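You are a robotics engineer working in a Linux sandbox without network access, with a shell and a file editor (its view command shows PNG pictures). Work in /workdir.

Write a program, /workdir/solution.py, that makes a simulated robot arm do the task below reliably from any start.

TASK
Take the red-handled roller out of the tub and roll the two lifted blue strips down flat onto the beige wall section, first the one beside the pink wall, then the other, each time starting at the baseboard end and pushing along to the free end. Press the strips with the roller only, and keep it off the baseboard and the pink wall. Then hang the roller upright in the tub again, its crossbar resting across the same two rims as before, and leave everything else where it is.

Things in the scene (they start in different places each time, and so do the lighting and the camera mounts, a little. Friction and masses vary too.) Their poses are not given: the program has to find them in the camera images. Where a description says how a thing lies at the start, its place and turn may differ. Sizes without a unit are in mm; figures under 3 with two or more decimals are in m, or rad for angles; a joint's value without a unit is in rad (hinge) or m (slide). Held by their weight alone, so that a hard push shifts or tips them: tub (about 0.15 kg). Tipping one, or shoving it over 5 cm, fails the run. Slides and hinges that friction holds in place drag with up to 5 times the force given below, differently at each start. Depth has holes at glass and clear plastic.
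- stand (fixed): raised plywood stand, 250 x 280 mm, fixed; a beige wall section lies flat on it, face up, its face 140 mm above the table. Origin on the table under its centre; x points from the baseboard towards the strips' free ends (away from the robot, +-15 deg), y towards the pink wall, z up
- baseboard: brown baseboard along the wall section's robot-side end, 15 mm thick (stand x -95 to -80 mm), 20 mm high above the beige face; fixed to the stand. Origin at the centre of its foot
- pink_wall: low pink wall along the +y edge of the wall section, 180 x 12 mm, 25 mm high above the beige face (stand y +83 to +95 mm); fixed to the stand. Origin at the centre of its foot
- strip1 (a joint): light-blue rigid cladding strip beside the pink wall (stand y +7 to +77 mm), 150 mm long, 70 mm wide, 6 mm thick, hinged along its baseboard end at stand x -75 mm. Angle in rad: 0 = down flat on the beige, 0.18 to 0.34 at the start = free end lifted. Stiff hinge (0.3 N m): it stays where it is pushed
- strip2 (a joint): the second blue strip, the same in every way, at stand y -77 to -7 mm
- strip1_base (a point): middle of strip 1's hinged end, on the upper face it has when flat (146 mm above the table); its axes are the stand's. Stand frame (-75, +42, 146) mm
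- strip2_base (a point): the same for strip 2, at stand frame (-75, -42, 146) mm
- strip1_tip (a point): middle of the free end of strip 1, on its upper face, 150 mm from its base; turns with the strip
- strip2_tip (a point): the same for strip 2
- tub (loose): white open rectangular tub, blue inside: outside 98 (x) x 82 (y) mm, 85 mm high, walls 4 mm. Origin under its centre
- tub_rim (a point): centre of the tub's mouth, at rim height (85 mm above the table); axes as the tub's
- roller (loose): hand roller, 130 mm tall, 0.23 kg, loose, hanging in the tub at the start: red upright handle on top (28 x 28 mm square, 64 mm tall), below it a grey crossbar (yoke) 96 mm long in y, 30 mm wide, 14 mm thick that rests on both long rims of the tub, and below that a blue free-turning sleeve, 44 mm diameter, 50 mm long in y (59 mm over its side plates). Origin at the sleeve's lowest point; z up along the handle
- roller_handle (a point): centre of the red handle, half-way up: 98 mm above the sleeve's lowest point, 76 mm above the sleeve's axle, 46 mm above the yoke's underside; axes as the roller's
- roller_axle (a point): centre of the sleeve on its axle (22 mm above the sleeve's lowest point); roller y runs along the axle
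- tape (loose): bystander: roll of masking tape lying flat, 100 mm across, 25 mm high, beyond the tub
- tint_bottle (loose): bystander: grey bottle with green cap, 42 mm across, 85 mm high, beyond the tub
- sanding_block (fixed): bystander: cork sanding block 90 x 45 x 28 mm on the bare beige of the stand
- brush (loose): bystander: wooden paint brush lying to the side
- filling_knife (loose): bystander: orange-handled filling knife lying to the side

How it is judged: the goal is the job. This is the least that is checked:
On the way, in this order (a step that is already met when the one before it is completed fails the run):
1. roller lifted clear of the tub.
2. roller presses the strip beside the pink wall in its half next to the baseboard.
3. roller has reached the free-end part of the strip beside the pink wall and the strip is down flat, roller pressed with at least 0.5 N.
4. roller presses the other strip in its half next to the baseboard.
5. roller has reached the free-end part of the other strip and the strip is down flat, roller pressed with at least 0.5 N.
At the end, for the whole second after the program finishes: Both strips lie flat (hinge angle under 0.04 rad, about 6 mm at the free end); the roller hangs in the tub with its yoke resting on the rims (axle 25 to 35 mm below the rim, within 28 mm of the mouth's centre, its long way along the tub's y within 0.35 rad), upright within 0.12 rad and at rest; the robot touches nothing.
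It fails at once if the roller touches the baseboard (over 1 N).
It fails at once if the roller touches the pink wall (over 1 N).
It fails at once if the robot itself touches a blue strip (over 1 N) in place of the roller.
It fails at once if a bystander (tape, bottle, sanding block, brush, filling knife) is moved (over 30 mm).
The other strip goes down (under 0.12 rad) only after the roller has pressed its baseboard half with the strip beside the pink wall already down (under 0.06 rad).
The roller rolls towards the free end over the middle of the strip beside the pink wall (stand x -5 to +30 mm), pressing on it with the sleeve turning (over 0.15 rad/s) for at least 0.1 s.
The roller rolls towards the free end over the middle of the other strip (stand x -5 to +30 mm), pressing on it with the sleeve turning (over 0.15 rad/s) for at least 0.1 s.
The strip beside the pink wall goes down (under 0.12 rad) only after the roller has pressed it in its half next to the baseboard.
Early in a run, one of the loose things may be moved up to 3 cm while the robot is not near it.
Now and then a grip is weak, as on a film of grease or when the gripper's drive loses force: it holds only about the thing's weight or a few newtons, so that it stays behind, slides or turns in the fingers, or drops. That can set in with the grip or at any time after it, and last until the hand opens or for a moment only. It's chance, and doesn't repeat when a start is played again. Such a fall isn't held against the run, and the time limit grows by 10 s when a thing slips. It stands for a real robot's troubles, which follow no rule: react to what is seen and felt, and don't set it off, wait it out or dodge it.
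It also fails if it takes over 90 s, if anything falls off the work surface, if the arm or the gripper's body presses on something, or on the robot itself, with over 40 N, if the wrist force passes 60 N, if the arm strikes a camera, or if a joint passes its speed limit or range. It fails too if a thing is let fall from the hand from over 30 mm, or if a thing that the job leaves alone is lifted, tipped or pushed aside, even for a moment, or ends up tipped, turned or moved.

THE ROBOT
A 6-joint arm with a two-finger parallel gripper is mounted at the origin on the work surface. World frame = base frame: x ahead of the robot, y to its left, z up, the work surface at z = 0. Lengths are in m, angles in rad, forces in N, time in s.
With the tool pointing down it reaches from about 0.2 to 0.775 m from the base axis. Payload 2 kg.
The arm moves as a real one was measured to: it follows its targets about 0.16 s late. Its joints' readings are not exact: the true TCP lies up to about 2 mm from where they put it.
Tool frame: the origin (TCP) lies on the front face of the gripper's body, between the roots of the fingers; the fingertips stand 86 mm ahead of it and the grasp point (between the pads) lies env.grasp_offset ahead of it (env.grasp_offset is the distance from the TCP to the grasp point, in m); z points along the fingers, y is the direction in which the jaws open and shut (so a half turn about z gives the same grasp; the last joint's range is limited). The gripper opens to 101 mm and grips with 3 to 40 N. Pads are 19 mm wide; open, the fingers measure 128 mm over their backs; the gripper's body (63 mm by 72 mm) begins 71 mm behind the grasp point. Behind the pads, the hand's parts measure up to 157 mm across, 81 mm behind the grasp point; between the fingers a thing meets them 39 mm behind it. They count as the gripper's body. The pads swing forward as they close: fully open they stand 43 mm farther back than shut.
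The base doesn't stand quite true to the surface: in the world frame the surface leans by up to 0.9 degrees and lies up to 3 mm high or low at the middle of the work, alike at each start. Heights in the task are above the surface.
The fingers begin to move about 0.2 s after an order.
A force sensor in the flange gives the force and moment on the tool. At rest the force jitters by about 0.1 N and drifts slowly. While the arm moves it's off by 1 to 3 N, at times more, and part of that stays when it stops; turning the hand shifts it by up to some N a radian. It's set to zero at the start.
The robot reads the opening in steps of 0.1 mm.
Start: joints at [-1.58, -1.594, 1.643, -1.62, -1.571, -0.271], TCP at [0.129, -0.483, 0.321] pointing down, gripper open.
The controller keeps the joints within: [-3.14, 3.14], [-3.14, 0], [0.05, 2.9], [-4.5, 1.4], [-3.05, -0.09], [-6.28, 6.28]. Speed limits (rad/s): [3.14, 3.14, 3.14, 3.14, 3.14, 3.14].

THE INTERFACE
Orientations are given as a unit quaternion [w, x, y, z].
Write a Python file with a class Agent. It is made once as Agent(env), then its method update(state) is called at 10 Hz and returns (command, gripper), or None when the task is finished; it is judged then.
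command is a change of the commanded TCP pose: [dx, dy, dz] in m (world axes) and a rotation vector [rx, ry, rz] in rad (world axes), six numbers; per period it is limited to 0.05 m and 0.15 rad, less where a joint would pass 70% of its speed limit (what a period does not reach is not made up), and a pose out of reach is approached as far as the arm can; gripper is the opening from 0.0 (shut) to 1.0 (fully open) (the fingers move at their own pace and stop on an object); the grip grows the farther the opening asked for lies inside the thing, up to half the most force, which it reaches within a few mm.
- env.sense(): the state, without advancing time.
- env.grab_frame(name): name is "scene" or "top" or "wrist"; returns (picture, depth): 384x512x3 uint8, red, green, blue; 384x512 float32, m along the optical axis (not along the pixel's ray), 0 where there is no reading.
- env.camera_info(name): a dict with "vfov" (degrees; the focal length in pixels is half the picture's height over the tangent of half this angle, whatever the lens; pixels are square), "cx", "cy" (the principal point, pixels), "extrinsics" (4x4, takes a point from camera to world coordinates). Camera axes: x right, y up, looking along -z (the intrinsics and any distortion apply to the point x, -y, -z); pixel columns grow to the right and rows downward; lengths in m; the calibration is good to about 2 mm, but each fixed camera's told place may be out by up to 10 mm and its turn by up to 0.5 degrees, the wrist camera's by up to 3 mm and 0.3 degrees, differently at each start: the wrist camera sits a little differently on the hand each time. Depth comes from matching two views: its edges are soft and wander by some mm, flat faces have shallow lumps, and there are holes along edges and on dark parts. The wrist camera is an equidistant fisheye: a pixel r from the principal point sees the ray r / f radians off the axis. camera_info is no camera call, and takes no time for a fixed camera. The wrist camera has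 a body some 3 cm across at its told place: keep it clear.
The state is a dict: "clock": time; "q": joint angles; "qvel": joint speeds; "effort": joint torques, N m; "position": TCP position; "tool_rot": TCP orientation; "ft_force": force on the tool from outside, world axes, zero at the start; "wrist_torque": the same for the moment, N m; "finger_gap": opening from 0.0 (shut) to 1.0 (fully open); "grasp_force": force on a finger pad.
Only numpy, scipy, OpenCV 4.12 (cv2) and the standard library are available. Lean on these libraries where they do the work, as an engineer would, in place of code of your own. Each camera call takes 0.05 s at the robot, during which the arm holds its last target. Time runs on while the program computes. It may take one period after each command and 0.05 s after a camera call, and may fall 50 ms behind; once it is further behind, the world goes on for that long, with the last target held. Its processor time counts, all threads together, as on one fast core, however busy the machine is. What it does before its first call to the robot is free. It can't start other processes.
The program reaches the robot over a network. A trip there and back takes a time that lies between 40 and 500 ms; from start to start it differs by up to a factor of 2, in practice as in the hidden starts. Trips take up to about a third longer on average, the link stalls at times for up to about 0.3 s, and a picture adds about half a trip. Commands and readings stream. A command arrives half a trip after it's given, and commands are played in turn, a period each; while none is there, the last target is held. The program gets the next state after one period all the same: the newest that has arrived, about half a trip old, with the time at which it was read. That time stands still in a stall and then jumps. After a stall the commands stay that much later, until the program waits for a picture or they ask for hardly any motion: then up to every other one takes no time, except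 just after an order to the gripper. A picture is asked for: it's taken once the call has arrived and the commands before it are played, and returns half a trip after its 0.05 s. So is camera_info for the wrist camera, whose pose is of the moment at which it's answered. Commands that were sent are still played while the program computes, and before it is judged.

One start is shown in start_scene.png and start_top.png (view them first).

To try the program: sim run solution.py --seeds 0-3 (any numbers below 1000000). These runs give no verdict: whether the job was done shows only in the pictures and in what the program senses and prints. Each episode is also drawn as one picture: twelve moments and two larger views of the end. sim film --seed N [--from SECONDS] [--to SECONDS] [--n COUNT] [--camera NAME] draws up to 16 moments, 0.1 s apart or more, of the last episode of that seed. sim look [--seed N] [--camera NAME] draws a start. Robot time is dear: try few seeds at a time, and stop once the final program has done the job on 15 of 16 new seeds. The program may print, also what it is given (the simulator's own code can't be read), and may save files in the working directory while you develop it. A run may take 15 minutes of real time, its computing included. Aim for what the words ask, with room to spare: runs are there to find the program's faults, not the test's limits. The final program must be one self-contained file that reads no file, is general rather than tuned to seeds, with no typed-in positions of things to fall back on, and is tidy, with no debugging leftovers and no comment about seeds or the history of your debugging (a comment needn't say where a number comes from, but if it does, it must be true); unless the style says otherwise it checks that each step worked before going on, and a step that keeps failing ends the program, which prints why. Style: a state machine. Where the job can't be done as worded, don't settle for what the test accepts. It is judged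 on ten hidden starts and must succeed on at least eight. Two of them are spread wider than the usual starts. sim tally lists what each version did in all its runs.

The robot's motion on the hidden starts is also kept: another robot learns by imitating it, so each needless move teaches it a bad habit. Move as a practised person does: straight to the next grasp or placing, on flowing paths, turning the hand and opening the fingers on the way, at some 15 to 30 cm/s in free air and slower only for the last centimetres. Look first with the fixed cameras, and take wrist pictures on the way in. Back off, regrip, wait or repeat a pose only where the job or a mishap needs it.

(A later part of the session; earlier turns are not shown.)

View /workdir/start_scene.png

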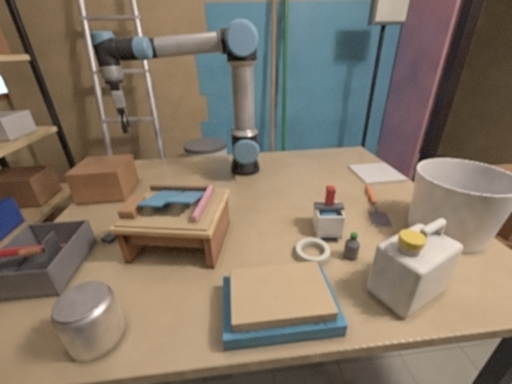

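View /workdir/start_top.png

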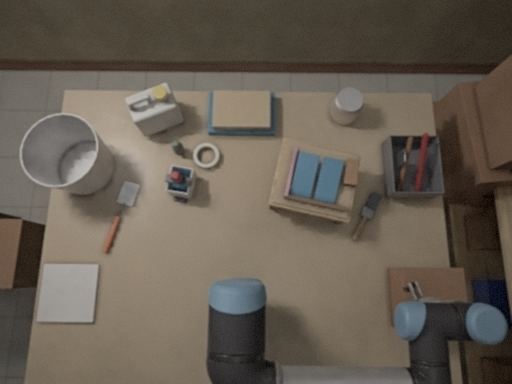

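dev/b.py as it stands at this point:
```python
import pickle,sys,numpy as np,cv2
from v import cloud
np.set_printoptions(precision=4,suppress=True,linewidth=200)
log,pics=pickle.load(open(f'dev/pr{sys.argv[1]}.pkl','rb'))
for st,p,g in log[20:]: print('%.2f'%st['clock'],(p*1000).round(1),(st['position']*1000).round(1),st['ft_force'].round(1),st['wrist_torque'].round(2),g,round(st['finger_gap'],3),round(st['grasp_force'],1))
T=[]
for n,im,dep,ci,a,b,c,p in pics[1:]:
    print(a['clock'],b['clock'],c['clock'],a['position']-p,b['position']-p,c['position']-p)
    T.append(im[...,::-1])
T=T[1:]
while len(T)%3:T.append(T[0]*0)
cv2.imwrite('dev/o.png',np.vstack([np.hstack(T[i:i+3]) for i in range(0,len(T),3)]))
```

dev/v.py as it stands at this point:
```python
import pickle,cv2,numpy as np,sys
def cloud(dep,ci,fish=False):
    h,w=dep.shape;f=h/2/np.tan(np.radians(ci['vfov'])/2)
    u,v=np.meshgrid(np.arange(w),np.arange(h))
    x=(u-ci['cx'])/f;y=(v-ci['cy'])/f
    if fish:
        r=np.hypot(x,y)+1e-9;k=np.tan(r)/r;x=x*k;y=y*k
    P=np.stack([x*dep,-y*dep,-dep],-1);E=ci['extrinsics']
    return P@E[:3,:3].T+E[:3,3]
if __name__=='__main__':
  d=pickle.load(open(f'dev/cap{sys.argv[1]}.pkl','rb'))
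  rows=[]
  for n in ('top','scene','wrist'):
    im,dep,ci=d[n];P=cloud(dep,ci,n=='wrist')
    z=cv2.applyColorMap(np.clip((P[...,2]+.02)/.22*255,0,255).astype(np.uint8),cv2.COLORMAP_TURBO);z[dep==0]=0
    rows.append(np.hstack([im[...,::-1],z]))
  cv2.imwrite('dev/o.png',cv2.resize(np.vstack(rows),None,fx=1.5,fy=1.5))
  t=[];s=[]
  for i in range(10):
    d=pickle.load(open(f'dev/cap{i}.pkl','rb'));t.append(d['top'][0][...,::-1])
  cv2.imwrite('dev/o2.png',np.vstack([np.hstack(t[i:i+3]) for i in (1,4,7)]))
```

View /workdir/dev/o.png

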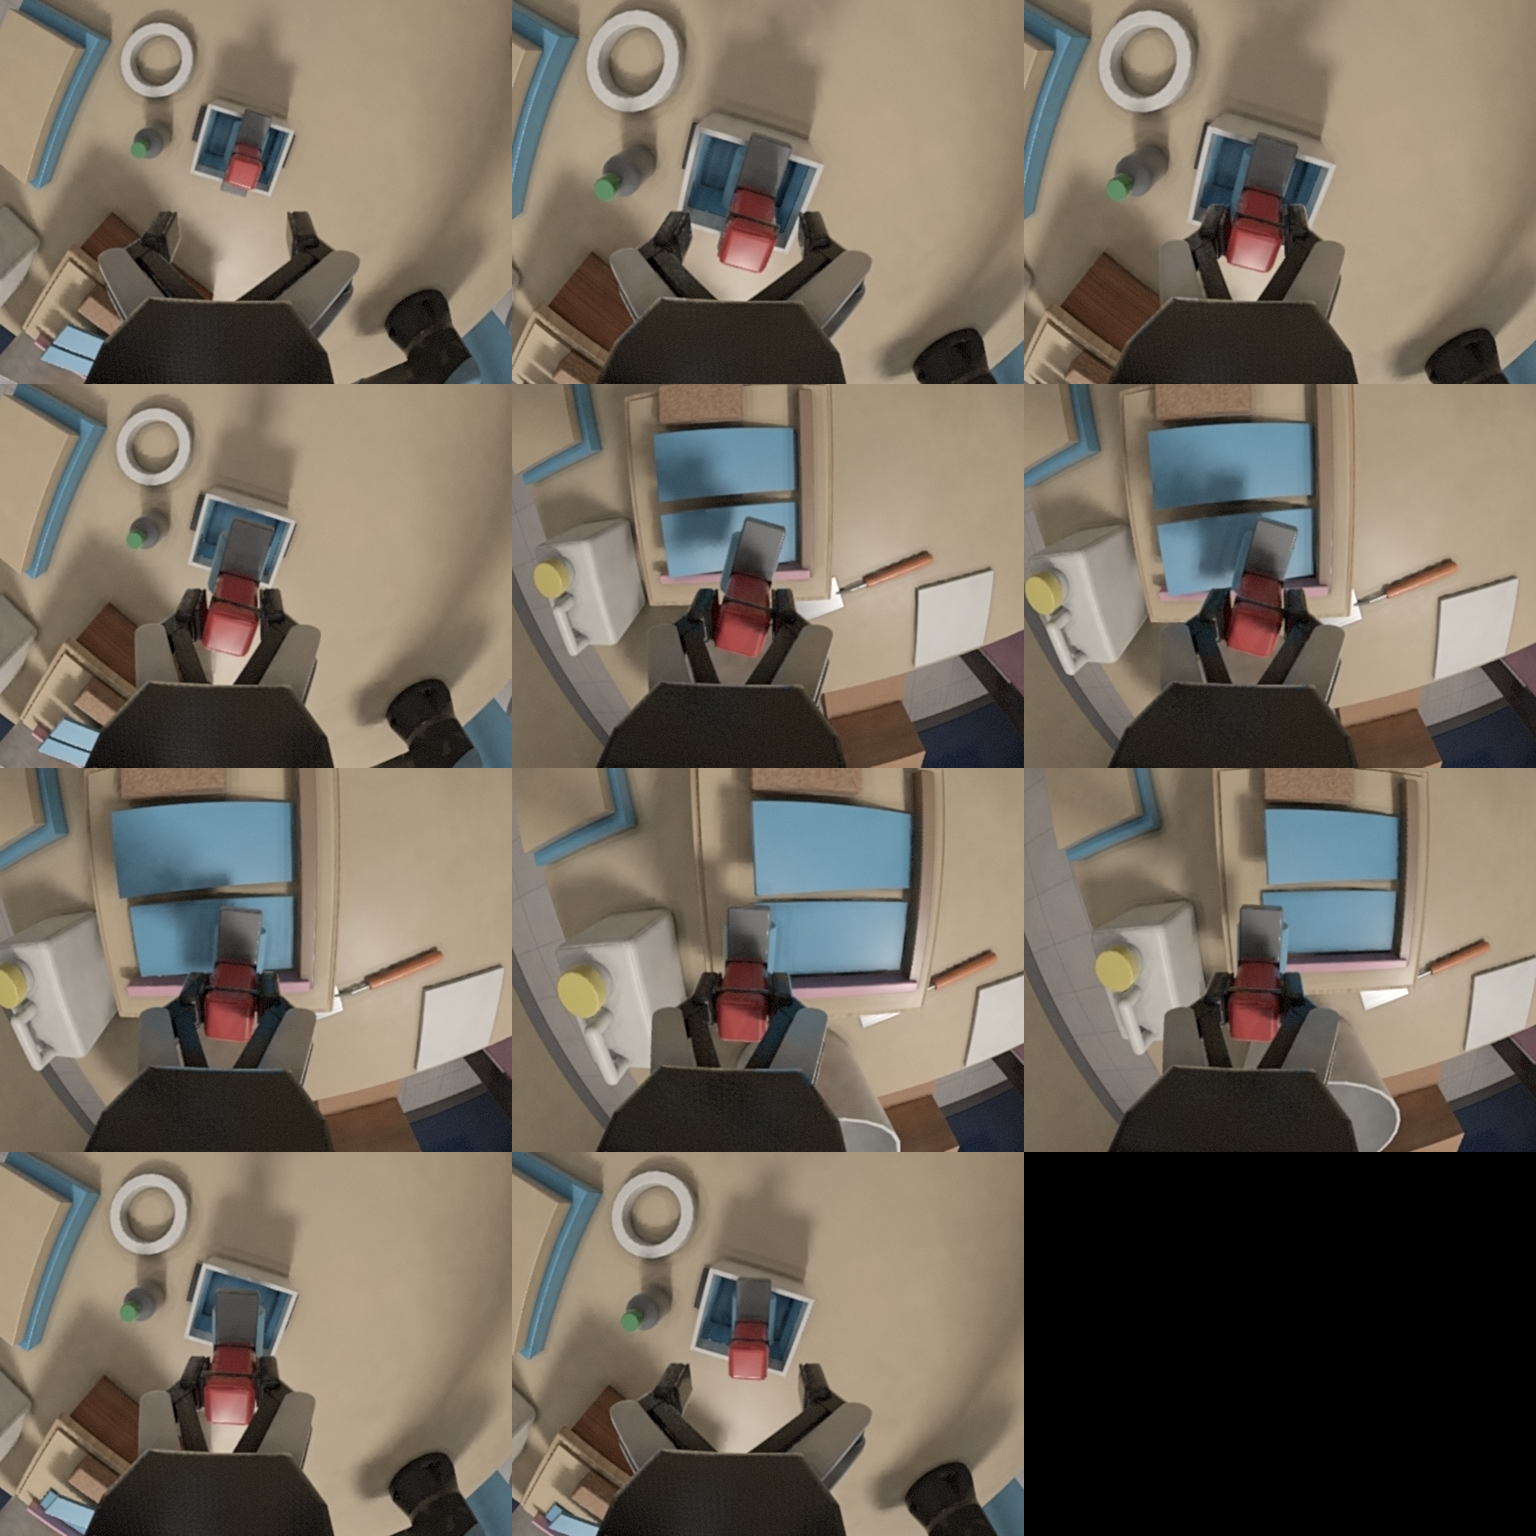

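```bash
cd /workdir; python3 dev/b.py 1 | cut -c1-130 | sed -n '35,260p' | awk 'NR%2==0'; cat > dev/c.py <<'E'
import pickle,sys,numpy as np,cv2
from v import cloud
T=[]
for k in (0,1):
  log,pics=pickle.load(open(f'dev/pr{k}.pkl','rb'))
  for j,lo,hi in((2,.06,.18),(7,.13,.30),(10,.13,.21)):
    n,im,dep,ci,a,b,c,p=pics[j];P=cloud(dep,ci,1);H=P[...,2]-.0157*P[...,1]
    z=cv2.applyColorMap(np.clip((H-lo)/(hi-lo)*255,0,255).astype(np.uint8),cv2.COLORMAP_TURBO);z[dep==0]=0
    T.append(np.vstack([im[:310,80:400,::-1],z[:310,80:400]]))
cv2.imwrite('dev/o2.png',cv2.resize(np.vstack([np.hstack(T[:3]),np.hstack(T[3:])]),None,fx=1.5,fy=1.5,interpolation=cv2.INTER_NEAREST))
E
python3 dev/c.py
```

View /workdir/dev/o2.png

View /workdir/pics/film_12_1.png

```text
6.60 [511.1 156.1 245.4] [504.3 157.7 284.9] [ 0.7  0.6 -0.1] [-0.04 -0.01  0.01] 0.65 0.649 0.0
6.80 [515.  155.2 223.7] [508.7 156.7 260.3] [ 0.7  1.2 -1. ] [-0.04 -0.02  0.01] 0.65 0.649 0.0
6.99 [517.3 154.7 210.5] [512.7 155.8 237.3] [1.1 0.5 0.3] [-0.05 -0.02  0.02] 0.65 0.649 0.0
7.20 [517.7 154.6 208.6] [516.  155.  218.1] [-0.1  0.3 -0.2] [-0.06 -0.01  0.01] 0.65 0.649 0.0
7.40 [517.7 154.6 208.6] [517.4 154.6 209.9] [0.6 0.  0.3] [-0.05 -0.02  0.01] 0.65 0.649 0.0
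8.05 [517.7 154.6 208.6] [517.7 154.6 208.6] [0.2 0.8 0.7] [-0.03 -0.01 -0.  ] 0 0.649 0.0
8.25 [517.7 154.6 208.6] [517.7 154.6 208.6] [0.2 0.5 0.3] [-0.04 -0.02  0.  ] 0 0.6 0.0
8.45 [517.7 154.6 208.6] [517.6 154.6 208.7] [-1.   0.1  1.4] [-0.18  0.46  0.01] 0 0.349 0.6
8.65 [517.7 154.6 208.6] [517.7 154.6 208.8] [-0.7  0.2  3.7] [-0.1   0.34 -0.01] 0 0.327 16.2
8.85 [517.7 154.6 208.6] [517.7 154.6 208.9] [-0.7  0.4  3.8] [-0.1   0.33 -0.02] 0 0.327 16.2
9.05 [517.7 154.6 208.6] [517.7 154.6 208.8] [-0.8  0.2  3.9] [-0.11  0.35 -0.  ] 0 0.327 16.2
9.25 [517.7 154.6 208.6] [517.7 154.6 208.8] [-0.6  0.4  3.9] [-0.1   0.34 -0.01] 0 0.327 16.2
9.89 [517.7 154.6 243.8] [517.7 154.6 208.9] [-0.4  0.2  3.8] [-0.1   0.29 -0.03] 0 0.327 16.1
10.09 [517.7 154.6 298.2] [517.5 154.6 222.5] [ 1.4  0.7 -4.5] [-0.01 -0.01  0.02] 0 0.325 17.0
10.29 [517.7 154.6 308.6] [518.3 154.6 269.7] [ 2.5 -0.2 -2.3] [-0.01 -0.    0.01] 0 0.325 17.0
10.49 [517.7 154.6 308.6] [518.  154.6 303.1] [ 1.3  0.8 -1.3] [-0.01 -0.01  0.02] 0 0.325 17.0
11.12 [517.7 154.6 338.2] [517.6 154.6 308.4] [ 1.5  0.5 -3.4] [-0.01 -0.03  0.02] 0 0.325 17.0
11.32 [517.7 154.6 384. ] [517.6 154.6 321.5] [ 0.4  2.  -3.4] [-0.01 -0.02  0.01] 0 0.325 17.0
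11.53 [517.1 152.6 392.7] [518.1 154.6 360.3] [ 0.9 -0.7 -3.3] [-0.01 -0.    0.01] 0 0.325 17.0
11.72 [512.8 137.6 392.7] [517.8 154.1 388. ] [ 0.7  0.3 -2. ] [ 0.03 -0.02  0.03] 0 0.325 17.0
11.93 [505.1 110.4 392.7] [515.  145.4 392.1] [ 1.2  0.9 -1.7] [ 0.07 -0.02  0.02] 0 0.325 17.0
12.12 [494.7  73.5 392.7] [509.5 125.3 392.5] [ 1.5  1.5 -3.1] [ 0.05 -0.03  0.02] 0 0.325 17.0
12.32 [482.3  29.8 392.7] [500.7  93.7 392.6] [ 1.5  0.2 -2.9] [ 0.03 -0.03 -0.  ] 0 0.325 17.0
12.53 [468.7 -18.  392.7] [489.5  53.7 392.6] [ 0.   0.7 -1.4] [-0.07  0.01  0.01] 0 0.325 17.0
12.72 [454.8 -67.2 392.7] [477.7  11.7 392.6] [-0.7 -0.4 -0.8] [ 0.02 -0.02 -0.01] 0 0.325 17.0
12.93 [ 441.3 -115.   392.7] [463.1 -40.4 392.6] [ 1.7  1.5 -1.2] [-0.01 -0.02  0.01] 0 0.325 17.0
13.12 [ 428.9 -158.7  392.7] [450.5 -84.9 392.6] [ 0.1  1.6 -1.7] [-0.01 -0.    0.01] 0 0.325 17.0
13.33 [ 418.4 -195.5  392.7] [ 436.2 -134.7  392.6] [ 1.1  0.5 -2.6] [-0.05 -0.    0.  ] 0 0.325 17.0
13.53 [ 410.7 -222.8  392.7] [ 424.6 -175.3  392.5] [-0.3  0.2 -3. ] [-0.05  0.01 -0.  ] 0 0.325 17.0
13.72 [ 406.5 -237.7  392.7] [ 415.5 -206.7  392.5] [-0.3  0.3 -3.4] [-0.06 -0.   -0.  ] 0 0.325 17.0
13.92 [ 405.9 -239.7  392.7] [ 409.2 -228.2  392.6] [-0.6  0.3 -2.7] [-0.08  0.01  0.  ] 0 0.325 17.0
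14.12 [ 405.9 -239.7  392.7] [ 406.3 -238.3  392.5] [-0.1  0.5 -2.1] [-0.08  0.03 -0.01] 0 0.325 17.0
14.76 [ 405.9 -239.7  370.2] [ 405.9 -239.7  392.5] [-0.3  1.1 -2.2] [-0.01  0.01 -0.  ] 0 0.325 17.0
14.94 [ 405.9 -239.7  347.7] [ 406.  -239.9  384.2] [-1.  -0.4 -1.3] [-0.04 -0.   -0.02] 0 0.325 17.0
15.16 [ 405.9 -239.7  347.7] [ 405.9 -239.8  357.6] [-0.6  0.1 -2.9] [-0.02 -0.   -0.02] 0 0.325 17.0
15.79 [ 405.9 -239.7  345.7] [ 405.9 -239.7  347.5] [-0.1 -0.4 -2. ] [-0.02  0.    0.01] 0 0.325 17.0
15.99 [ 405.9 -239.7  336.7] [ 405.9 -239.7  347. ] [-0.6 -0.7 -1.8] [-0.02  0.   -0.02] 0 0.325 17.0
16.18 [ 405.9 -239.7  334.7] [ 405.9 -239.7  341.5] [-1.2  0.4 -1.6] [-0.03 -0.   -0.02] 0 0.325 17.0
16.39 [ 405.9 -239.7  334.7] [ 405.8 -239.7  335.5] [-0.4 -0.3 -2.2] [-0.02 -0.   -0.01] 0 0.325 17.0
16.59 [ 405.9 -239.7  334.7] [ 405.9 -239.7  334.6] [-0.5 -0.2 -1.8] [-0.03 -0.01 -0.01] 0 0.325 17.0
16.77 [ 405.9 -239.7  333.7] [ 405.9 -239.7  334.5] [-0.5 -0.3 -1.7] [-0.04  0.   -0.01] 0 0.325 17.0
16.99 [ 405.9 -239.7  332.7] [ 405.9 -239.7  334. ] [-0.8 -0.3 -1.5] [-0.03  0.01 -0.02] 0 0.325 17.0
17.20 [ 405.9 -239.7  331.7] [ 405.9 -239.7  333. ] [-0.6  0.4 -1.7] [-0.03  0.   -0.01] 0 0.325 17.0
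17.39 [ 405.9 -239.7  330.7] [ 405.9 -239.7  332.1] [-0.3 -0.3 -1.4] [-0.06  0.04 -0.01] 0 0.325 17.0
17.59 [ 405.9 -239.7  329.7] [ 405.8 -239.9  331.4] [-1.9 -0.8  3.8] [-0.4   0.68  0.03] 0 0.325 16.9
17.79 [ 405.9 -239.7  328.7] [ 405.7 -240.1  330.8] [-3.5 -1.5  8. ] [-0.8   1.29  0.03] 0 0.325 15.7
17.99 [ 405.9 -239.7  327.7] [ 405.7 -240.3  329.9] [-4.5 -2.8  9.5] [-1.2   1.55  0.04] 0 0.321 15.0
18.19 [ 405.9 -239.7  326.7] [ 405.7 -240.4  329. ] [-4.1 -4.1 10.7] [-1.45  1.59  0.05] 0 0.317 14.9
18.39 [ 405.9 -239.7  325.7] [ 405.6 -240.5  328.1] [-4.5 -5.  11.3] [-1.7   1.74  0.08] 0 0.314 15.2
18.59 [ 405.9 -239.7  324.7] [ 405.6 -240.5  327.1] [-5.  -5.1 11.2] [-1.86  1.82  0.07] 0 0.313 15.5
18.79 [ 405.9 -239.7  324.2] [ 405.7 -240.7  326.4] [-4.8 -6.  14.8] [-2.02  1.9   0.08] 0 0.312 16.3
18.99 [ 405.9 -239.7  324.2] [ 405.8 -240.6  325.8] [-4.  -5.2 17.5] [-1.63  1.74  0.04] 0 0.312 16.3
19.19 [ 405.9 -239.7  324.2] [ 405.8 -240.6  325.6] [-4.1 -5.2 17.9] [-1.57  1.75  0.04] 0 0.312 16.3
19.40 [ 405.9 -239.7  324.2] [ 405.8 -240.6  325.6] [-4.1 -5.2 17.9] [-1.58  1.75  0.04] 0 0.312 16.3
20.03 [ 407.9 -239.4  324.6] [ 405.8 -240.6  325.6] [-4.3 -5.4 18.1] [-1.57  1.75  0.04] 0 0.312 16.3
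20.23 [ 411.8 -238.7  325.4] [ 406.3 -240.5  325.7] [-5.6 -5.4 16.6] [-1.7   2.16  0.05] 0 0.312 17.2
20.43 [ 415.7 -238.   325.9] [ 409.4 -239.9  326. ] [-4.7 -4.6 11.7] [-1.79  2.01  0.07] 0 0.312 16.4
20.62 [ 419.7 -237.3  326. ] [ 413.2 -239.2  326.6] [-5.  -6.4 11.5] [-1.77  1.76  0.08] 0 0.312 15.5
20.82 [ 423.6 -236.6  326.2] [ 417.1 -238.5  326.8] [-4.7 -5.1 10.8] [-1.61  1.52  0.05] 0 0.312 14.9
21.02 [ 427.6 -235.9  326.2] [ 421.1 -237.7  326.9] [-3.6 -4.2  9.8] [-1.45  1.32  0.07] 0 0.312 14.9
21.23 [ 431.5 -235.2  326.1] [ 425.1 -236.9  327. ] [-3.3 -4.4  8.2] [-1.31  1.15  0.04] 0 0.312 15.0
21.43 [ 435.4 -234.5  325.9] [ 429.2 -236.2  326.9] [-3.3 -3.6  8.7] [-1.19  1.    0.03] 0 0.312 15.0
21.62 [ 439.4 -233.8  325.8] [ 433.  -235.4  326.7] [-3.2 -3.9  7.6] [-1.1   0.91  0.04] 0 0.312 15.1
21.83 [ 443.3 -233.1  325.5] [ 437.1 -234.7  326.5] [-2.4 -2.4  8.2] [-1.03  0.8   0.03] 0 0.312 15.2
22.02 [ 447.2 -232.4  325.2] [ 440.9 -234.   326.3] [-2.6 -3.1  6.4] [-1.    0.71  0.01] 0 0.31 15.3
22.23 [ 451.2 -231.7  324.8] [ 444.9 -233.3  326. ] [-1.8 -3.3  6.6] [-0.99  0.64  0.01] 0 0.31 15.3
22.43 [ 455.1 -231.   324.5] [ 448.8 -232.6  325.7] [-2.2 -3.   5.9] [-1.03  0.61 -0.  ] 0 0.31 15.4
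22.62 [ 459.1 -230.3  324.1] [ 452.8 -231.9  325.3] [-2.9 -2.6  6.3] [-1.01  0.54 -0.01] 0 0.31 15.5
22.82 [ 463.  -229.6  323.6] [ 456.7 -231.2  324.8] [-1.3 -2.9  5.8] [-0.97  0.48  0.01] 0 0.31 15.6
23.01 [ 466.9 -228.9  323.2] [ 460.3 -230.5  324.5] [-2.1 -2.   5.9] [-0.93  0.46 -0.01] 0 0.31 15.6
23.23 [ 470.9 -228.2  322.7] [ 464.7 -229.7  323.9] [-1.1 -2.5  5. ] [-0.88  0.41  0.01] 0 0.31 15.7
23.43 [ 474.8 -227.5  322.2] [ 468.5 -229.   323.5] [-1.2 -2.2  4.6] [-0.85  0.37 -0.  ] 0 0.31 15.7
23.62 [ 478.8 -226.8  321.6] [ 472.5 -228.3  323. ] [-1.5 -2.6  4.6] [-0.81  0.34 -0.01] 0 0.31 15.8
23.82 [ 482.7 -226.1  321. ] [ 476.4 -227.6  322.4] [-0.2 -3.1  4.3] [-0.78  0.32  0.01] 0 0.31 15.8
24.02 [ 486.6 -225.4  320.4] [ 480.4 -226.9  321.8] [-1.4 -1.5  3.7] [-0.76  0.29 -0.  ] 0 0.309 15.8
24.22 [ 490.6 -224.7  319.8] [ 484.1 -226.2  321.2] [-1.7 -1.6  4.1] [-0.74  0.26 -0.02] 0 0.309 15.9
24.43 [ 494.5 -224.   319.2] [ 488.2 -225.4  320.5] [-1.3 -2.1  3.4] [-0.71  0.24 -0.  ] 0 0.309 15.9
24.62 [ 498.4 -223.3  318.4] [ 492.2 -224.7  319.9] [-1.1 -1.6  3. ] [-0.69  0.21  0.01] 0 0.309 15.9
24.82 [ 502.4 -222.6  317.8] [ 496.  -224.   319.3] [-1.3 -1.9  3.3] [-0.69  0.2  -0.  ] 0 0.309 16.0
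25.02 [ 504.4 -222.3  317.4] [ 500.1 -223.3  318.5] [-0.5 -1.9  3.4] [-0.66  0.18  0.  ] 0 0.309 16.0
25.23 [ 504.4 -222.3  317.4] [ 503.5 -222.7  317.9] [-1.  -1.4  3.7] [-0.63  0.13 -0.01] 0 0.309 16.0
25.41 [ 504.4 -222.3  317.4] [ 504.3 -222.5  317.8] [-1.  -1.4  3.2] [-0.63  0.14 -0.01] 0 0.309 16.0
26.07 [ 504.4 -222.3  347.4] [ 504.4 -222.5  317.8] [-0.8 -1.3  2.8] [-0.63  0.11 -0.01] 0 0.309 16.1
26.25 [ 504.4 -222.3  377.4] [ 504.3 -222.2  328.3] [ 0.9 -0.6 -4.4] [ 0.01  0.01 -0.  ] 0 0.308 17.3
26.47 [ 504.4 -222.3  377.4] [ 504.6 -222.5  363.4] [-0.4  0.6 -3.4] [-0.   -0.02  0.  ] 0 0.308 17.4
27.11 [ 504.4 -220.   377.4] [ 504.3 -222.2  377.2] [-0.2 -0.6 -2.5] [-0.03 -0.01  0.  ] 0 0.308 17.4
27.31 [ 505.  -203.2  377.4] [ 504.4 -221.5  377.2] [-0.3 -0.8 -2.9] [-0.06 -0.01 -0.01] 0 0.308 17.4
27.52 [ 506.1 -172.7  377.4] [ 504.7 -211.7  377.1] [-0.3 -1.2 -1.5] [-0.11  0.   -0.01] 0 0.308 17.4
27.71 [ 507.5 -132.1  377.4] [ 505.6 -189.5  377.2] [-0.1 -0.3 -1.7] [-0.08 -0.   -0.  ] 0 0.308 17.4
27.89 [509.2 -84.7 377.4] [ 506.9 -157.7  377.2] [ 0.3 -0.2 -3.4] [-0.06 -0.03  0.01] 0 0.308 17.4
28.12 [511.  -33.8 377.4] [ 508.8 -108.8  377.2] [ 0.6  0.1 -2. ] [-0.05 -0.01 -0.01] 0 0.308 17.4
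28.31 [512.8  17.  377.4] [510.6 -61.8 377.3] [ 0.2 -0.6 -2.2] [-0.03 -0.02  0.01] 0 0.308 17.4
28.52 [514.5  64.4 377.4] [512.4  -9.  377.3] [ 1.8  1.  -1.4] [ 0.17 -0.05  0.02] 0 0.308 17.4
28.72 [515.9 105.  377.4] [514.   36.8 377.3] [ 0.3  0.1 -1.8] [ 0.   -0.    0.01] 0 0.308 17.4
28.91 [517.  135.5 377.4] [515.4  79.2 377.2] [ 0.8 -0.4 -2.5] [ 0.02 -0.02  0.03] 0 0.308 17.4
29.11 [517.6 152.3 377.4] [516.5 116.1 377.2] [ 1.5  0.5 -3.9] [ 0.05 -0.03  0.03] 0 0.308 17.4
29.31 [517.7 154.6 368.2] [517.2 141.6 377.3] [-0.5 -0.  -2. ] [ 0.06 -0.    0.01] 0 0.308 17.4
29.50 [517.7 154.6 319.9] [517.6 152.6 375.9] [ 0.6  1.1 -1.2] [ 0.05 -0.01  0.02] 0 0.308 17.4
29.71 [517.7 154.6 288.6] [518.1 154.5 349.2] [ 2.   0.2 -0.7] [-0.03 -0.02  0.01] 0 0.308 17.4
29.91 [517.7 154.6 288.6] [517.9 154.6 306.1] [ 0.8  0.  -3.2] [-0.03 -0.01  0.01] 0 0.308 17.4
30.56 [517.7 154.6 287.7] [517.6 154.6 288.4] [ 0.7  1.6 -2.1] [-0.03 -0.01  0.01] 0 0.308 17.4
30.75 [517.7 154.6 281.3] [517.6 154.6 288.2] [ 0.5  1.7 -2. ] [-0.   -0.01  0.01] 0 0.308 17.4
30.95 [517.7 154.6 270.1] [517.6 154.6 284.7] [ 1.   0.5 -1.8] [-0.03 -0.02  0.01] 0 0.308 17.4
31.14 [517.7 154.6 256.1] [517.6 154.6 276.5] [ 0.1  0.5 -2. ] [-0.03 -0.01  0.01] 0 0.308 17.4
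31.35 [517.7 154.6 241.2] [517.6 154.6 263.6] [ 0.8  0.4 -1.4] [-0.02 -0.02  0.01] 0 0.308 17.4
31.55 [517.7 154.6 227.2] [517.6 154.6 249.2] [ 0.2  0.5 -1.5] [-0.04 -0.01  0.01] 0 0.308 17.4
31.75 [517.7 154.6 216. ] [517.6 154.6 234.7] [ 0.4  0.2 -2.1] [-0.03 -0.01 -0.01] 0 0.308 17.4
31.95 [517.7 154.6 209.5] [517.6 154.6 222.1] [ 0.5  1.4 -2. ] [-0.02 -0.02  0.01] 0 0.308 17.4
32.14 [517.7 154.6 208.6] [517.5 154.6 213.4] [ 0.4  0.5 -2.7] [-0.02 -0.01  0.  ] 0 0.308 17.4
32.35 [517.7 154.6 208.6] [517.6 154.6 209.1] [-0.4  1.1  1.2] [0.04 0.15 0.01] 0 0.308 18.0
32.55 [517.7 154.6 208.6] [517.7 154.6 208.9] [-2.1  0.9  5.4] [-0.04  0.65  0.01] 0.65 0.308 18.5
32.75 [517.7 154.6 208.6] [517.7 154.6 208.9] [-2.2  0.7  5.6] [-0.06  0.65 -0.02] 0.65 0.308 18.5
32.94 [517.7 154.6 208.6] [517.6 154.6 208.7] [0.4 0.6 1.4] [-0.06  0.    0.01] 0.65 0.451 0.0
```

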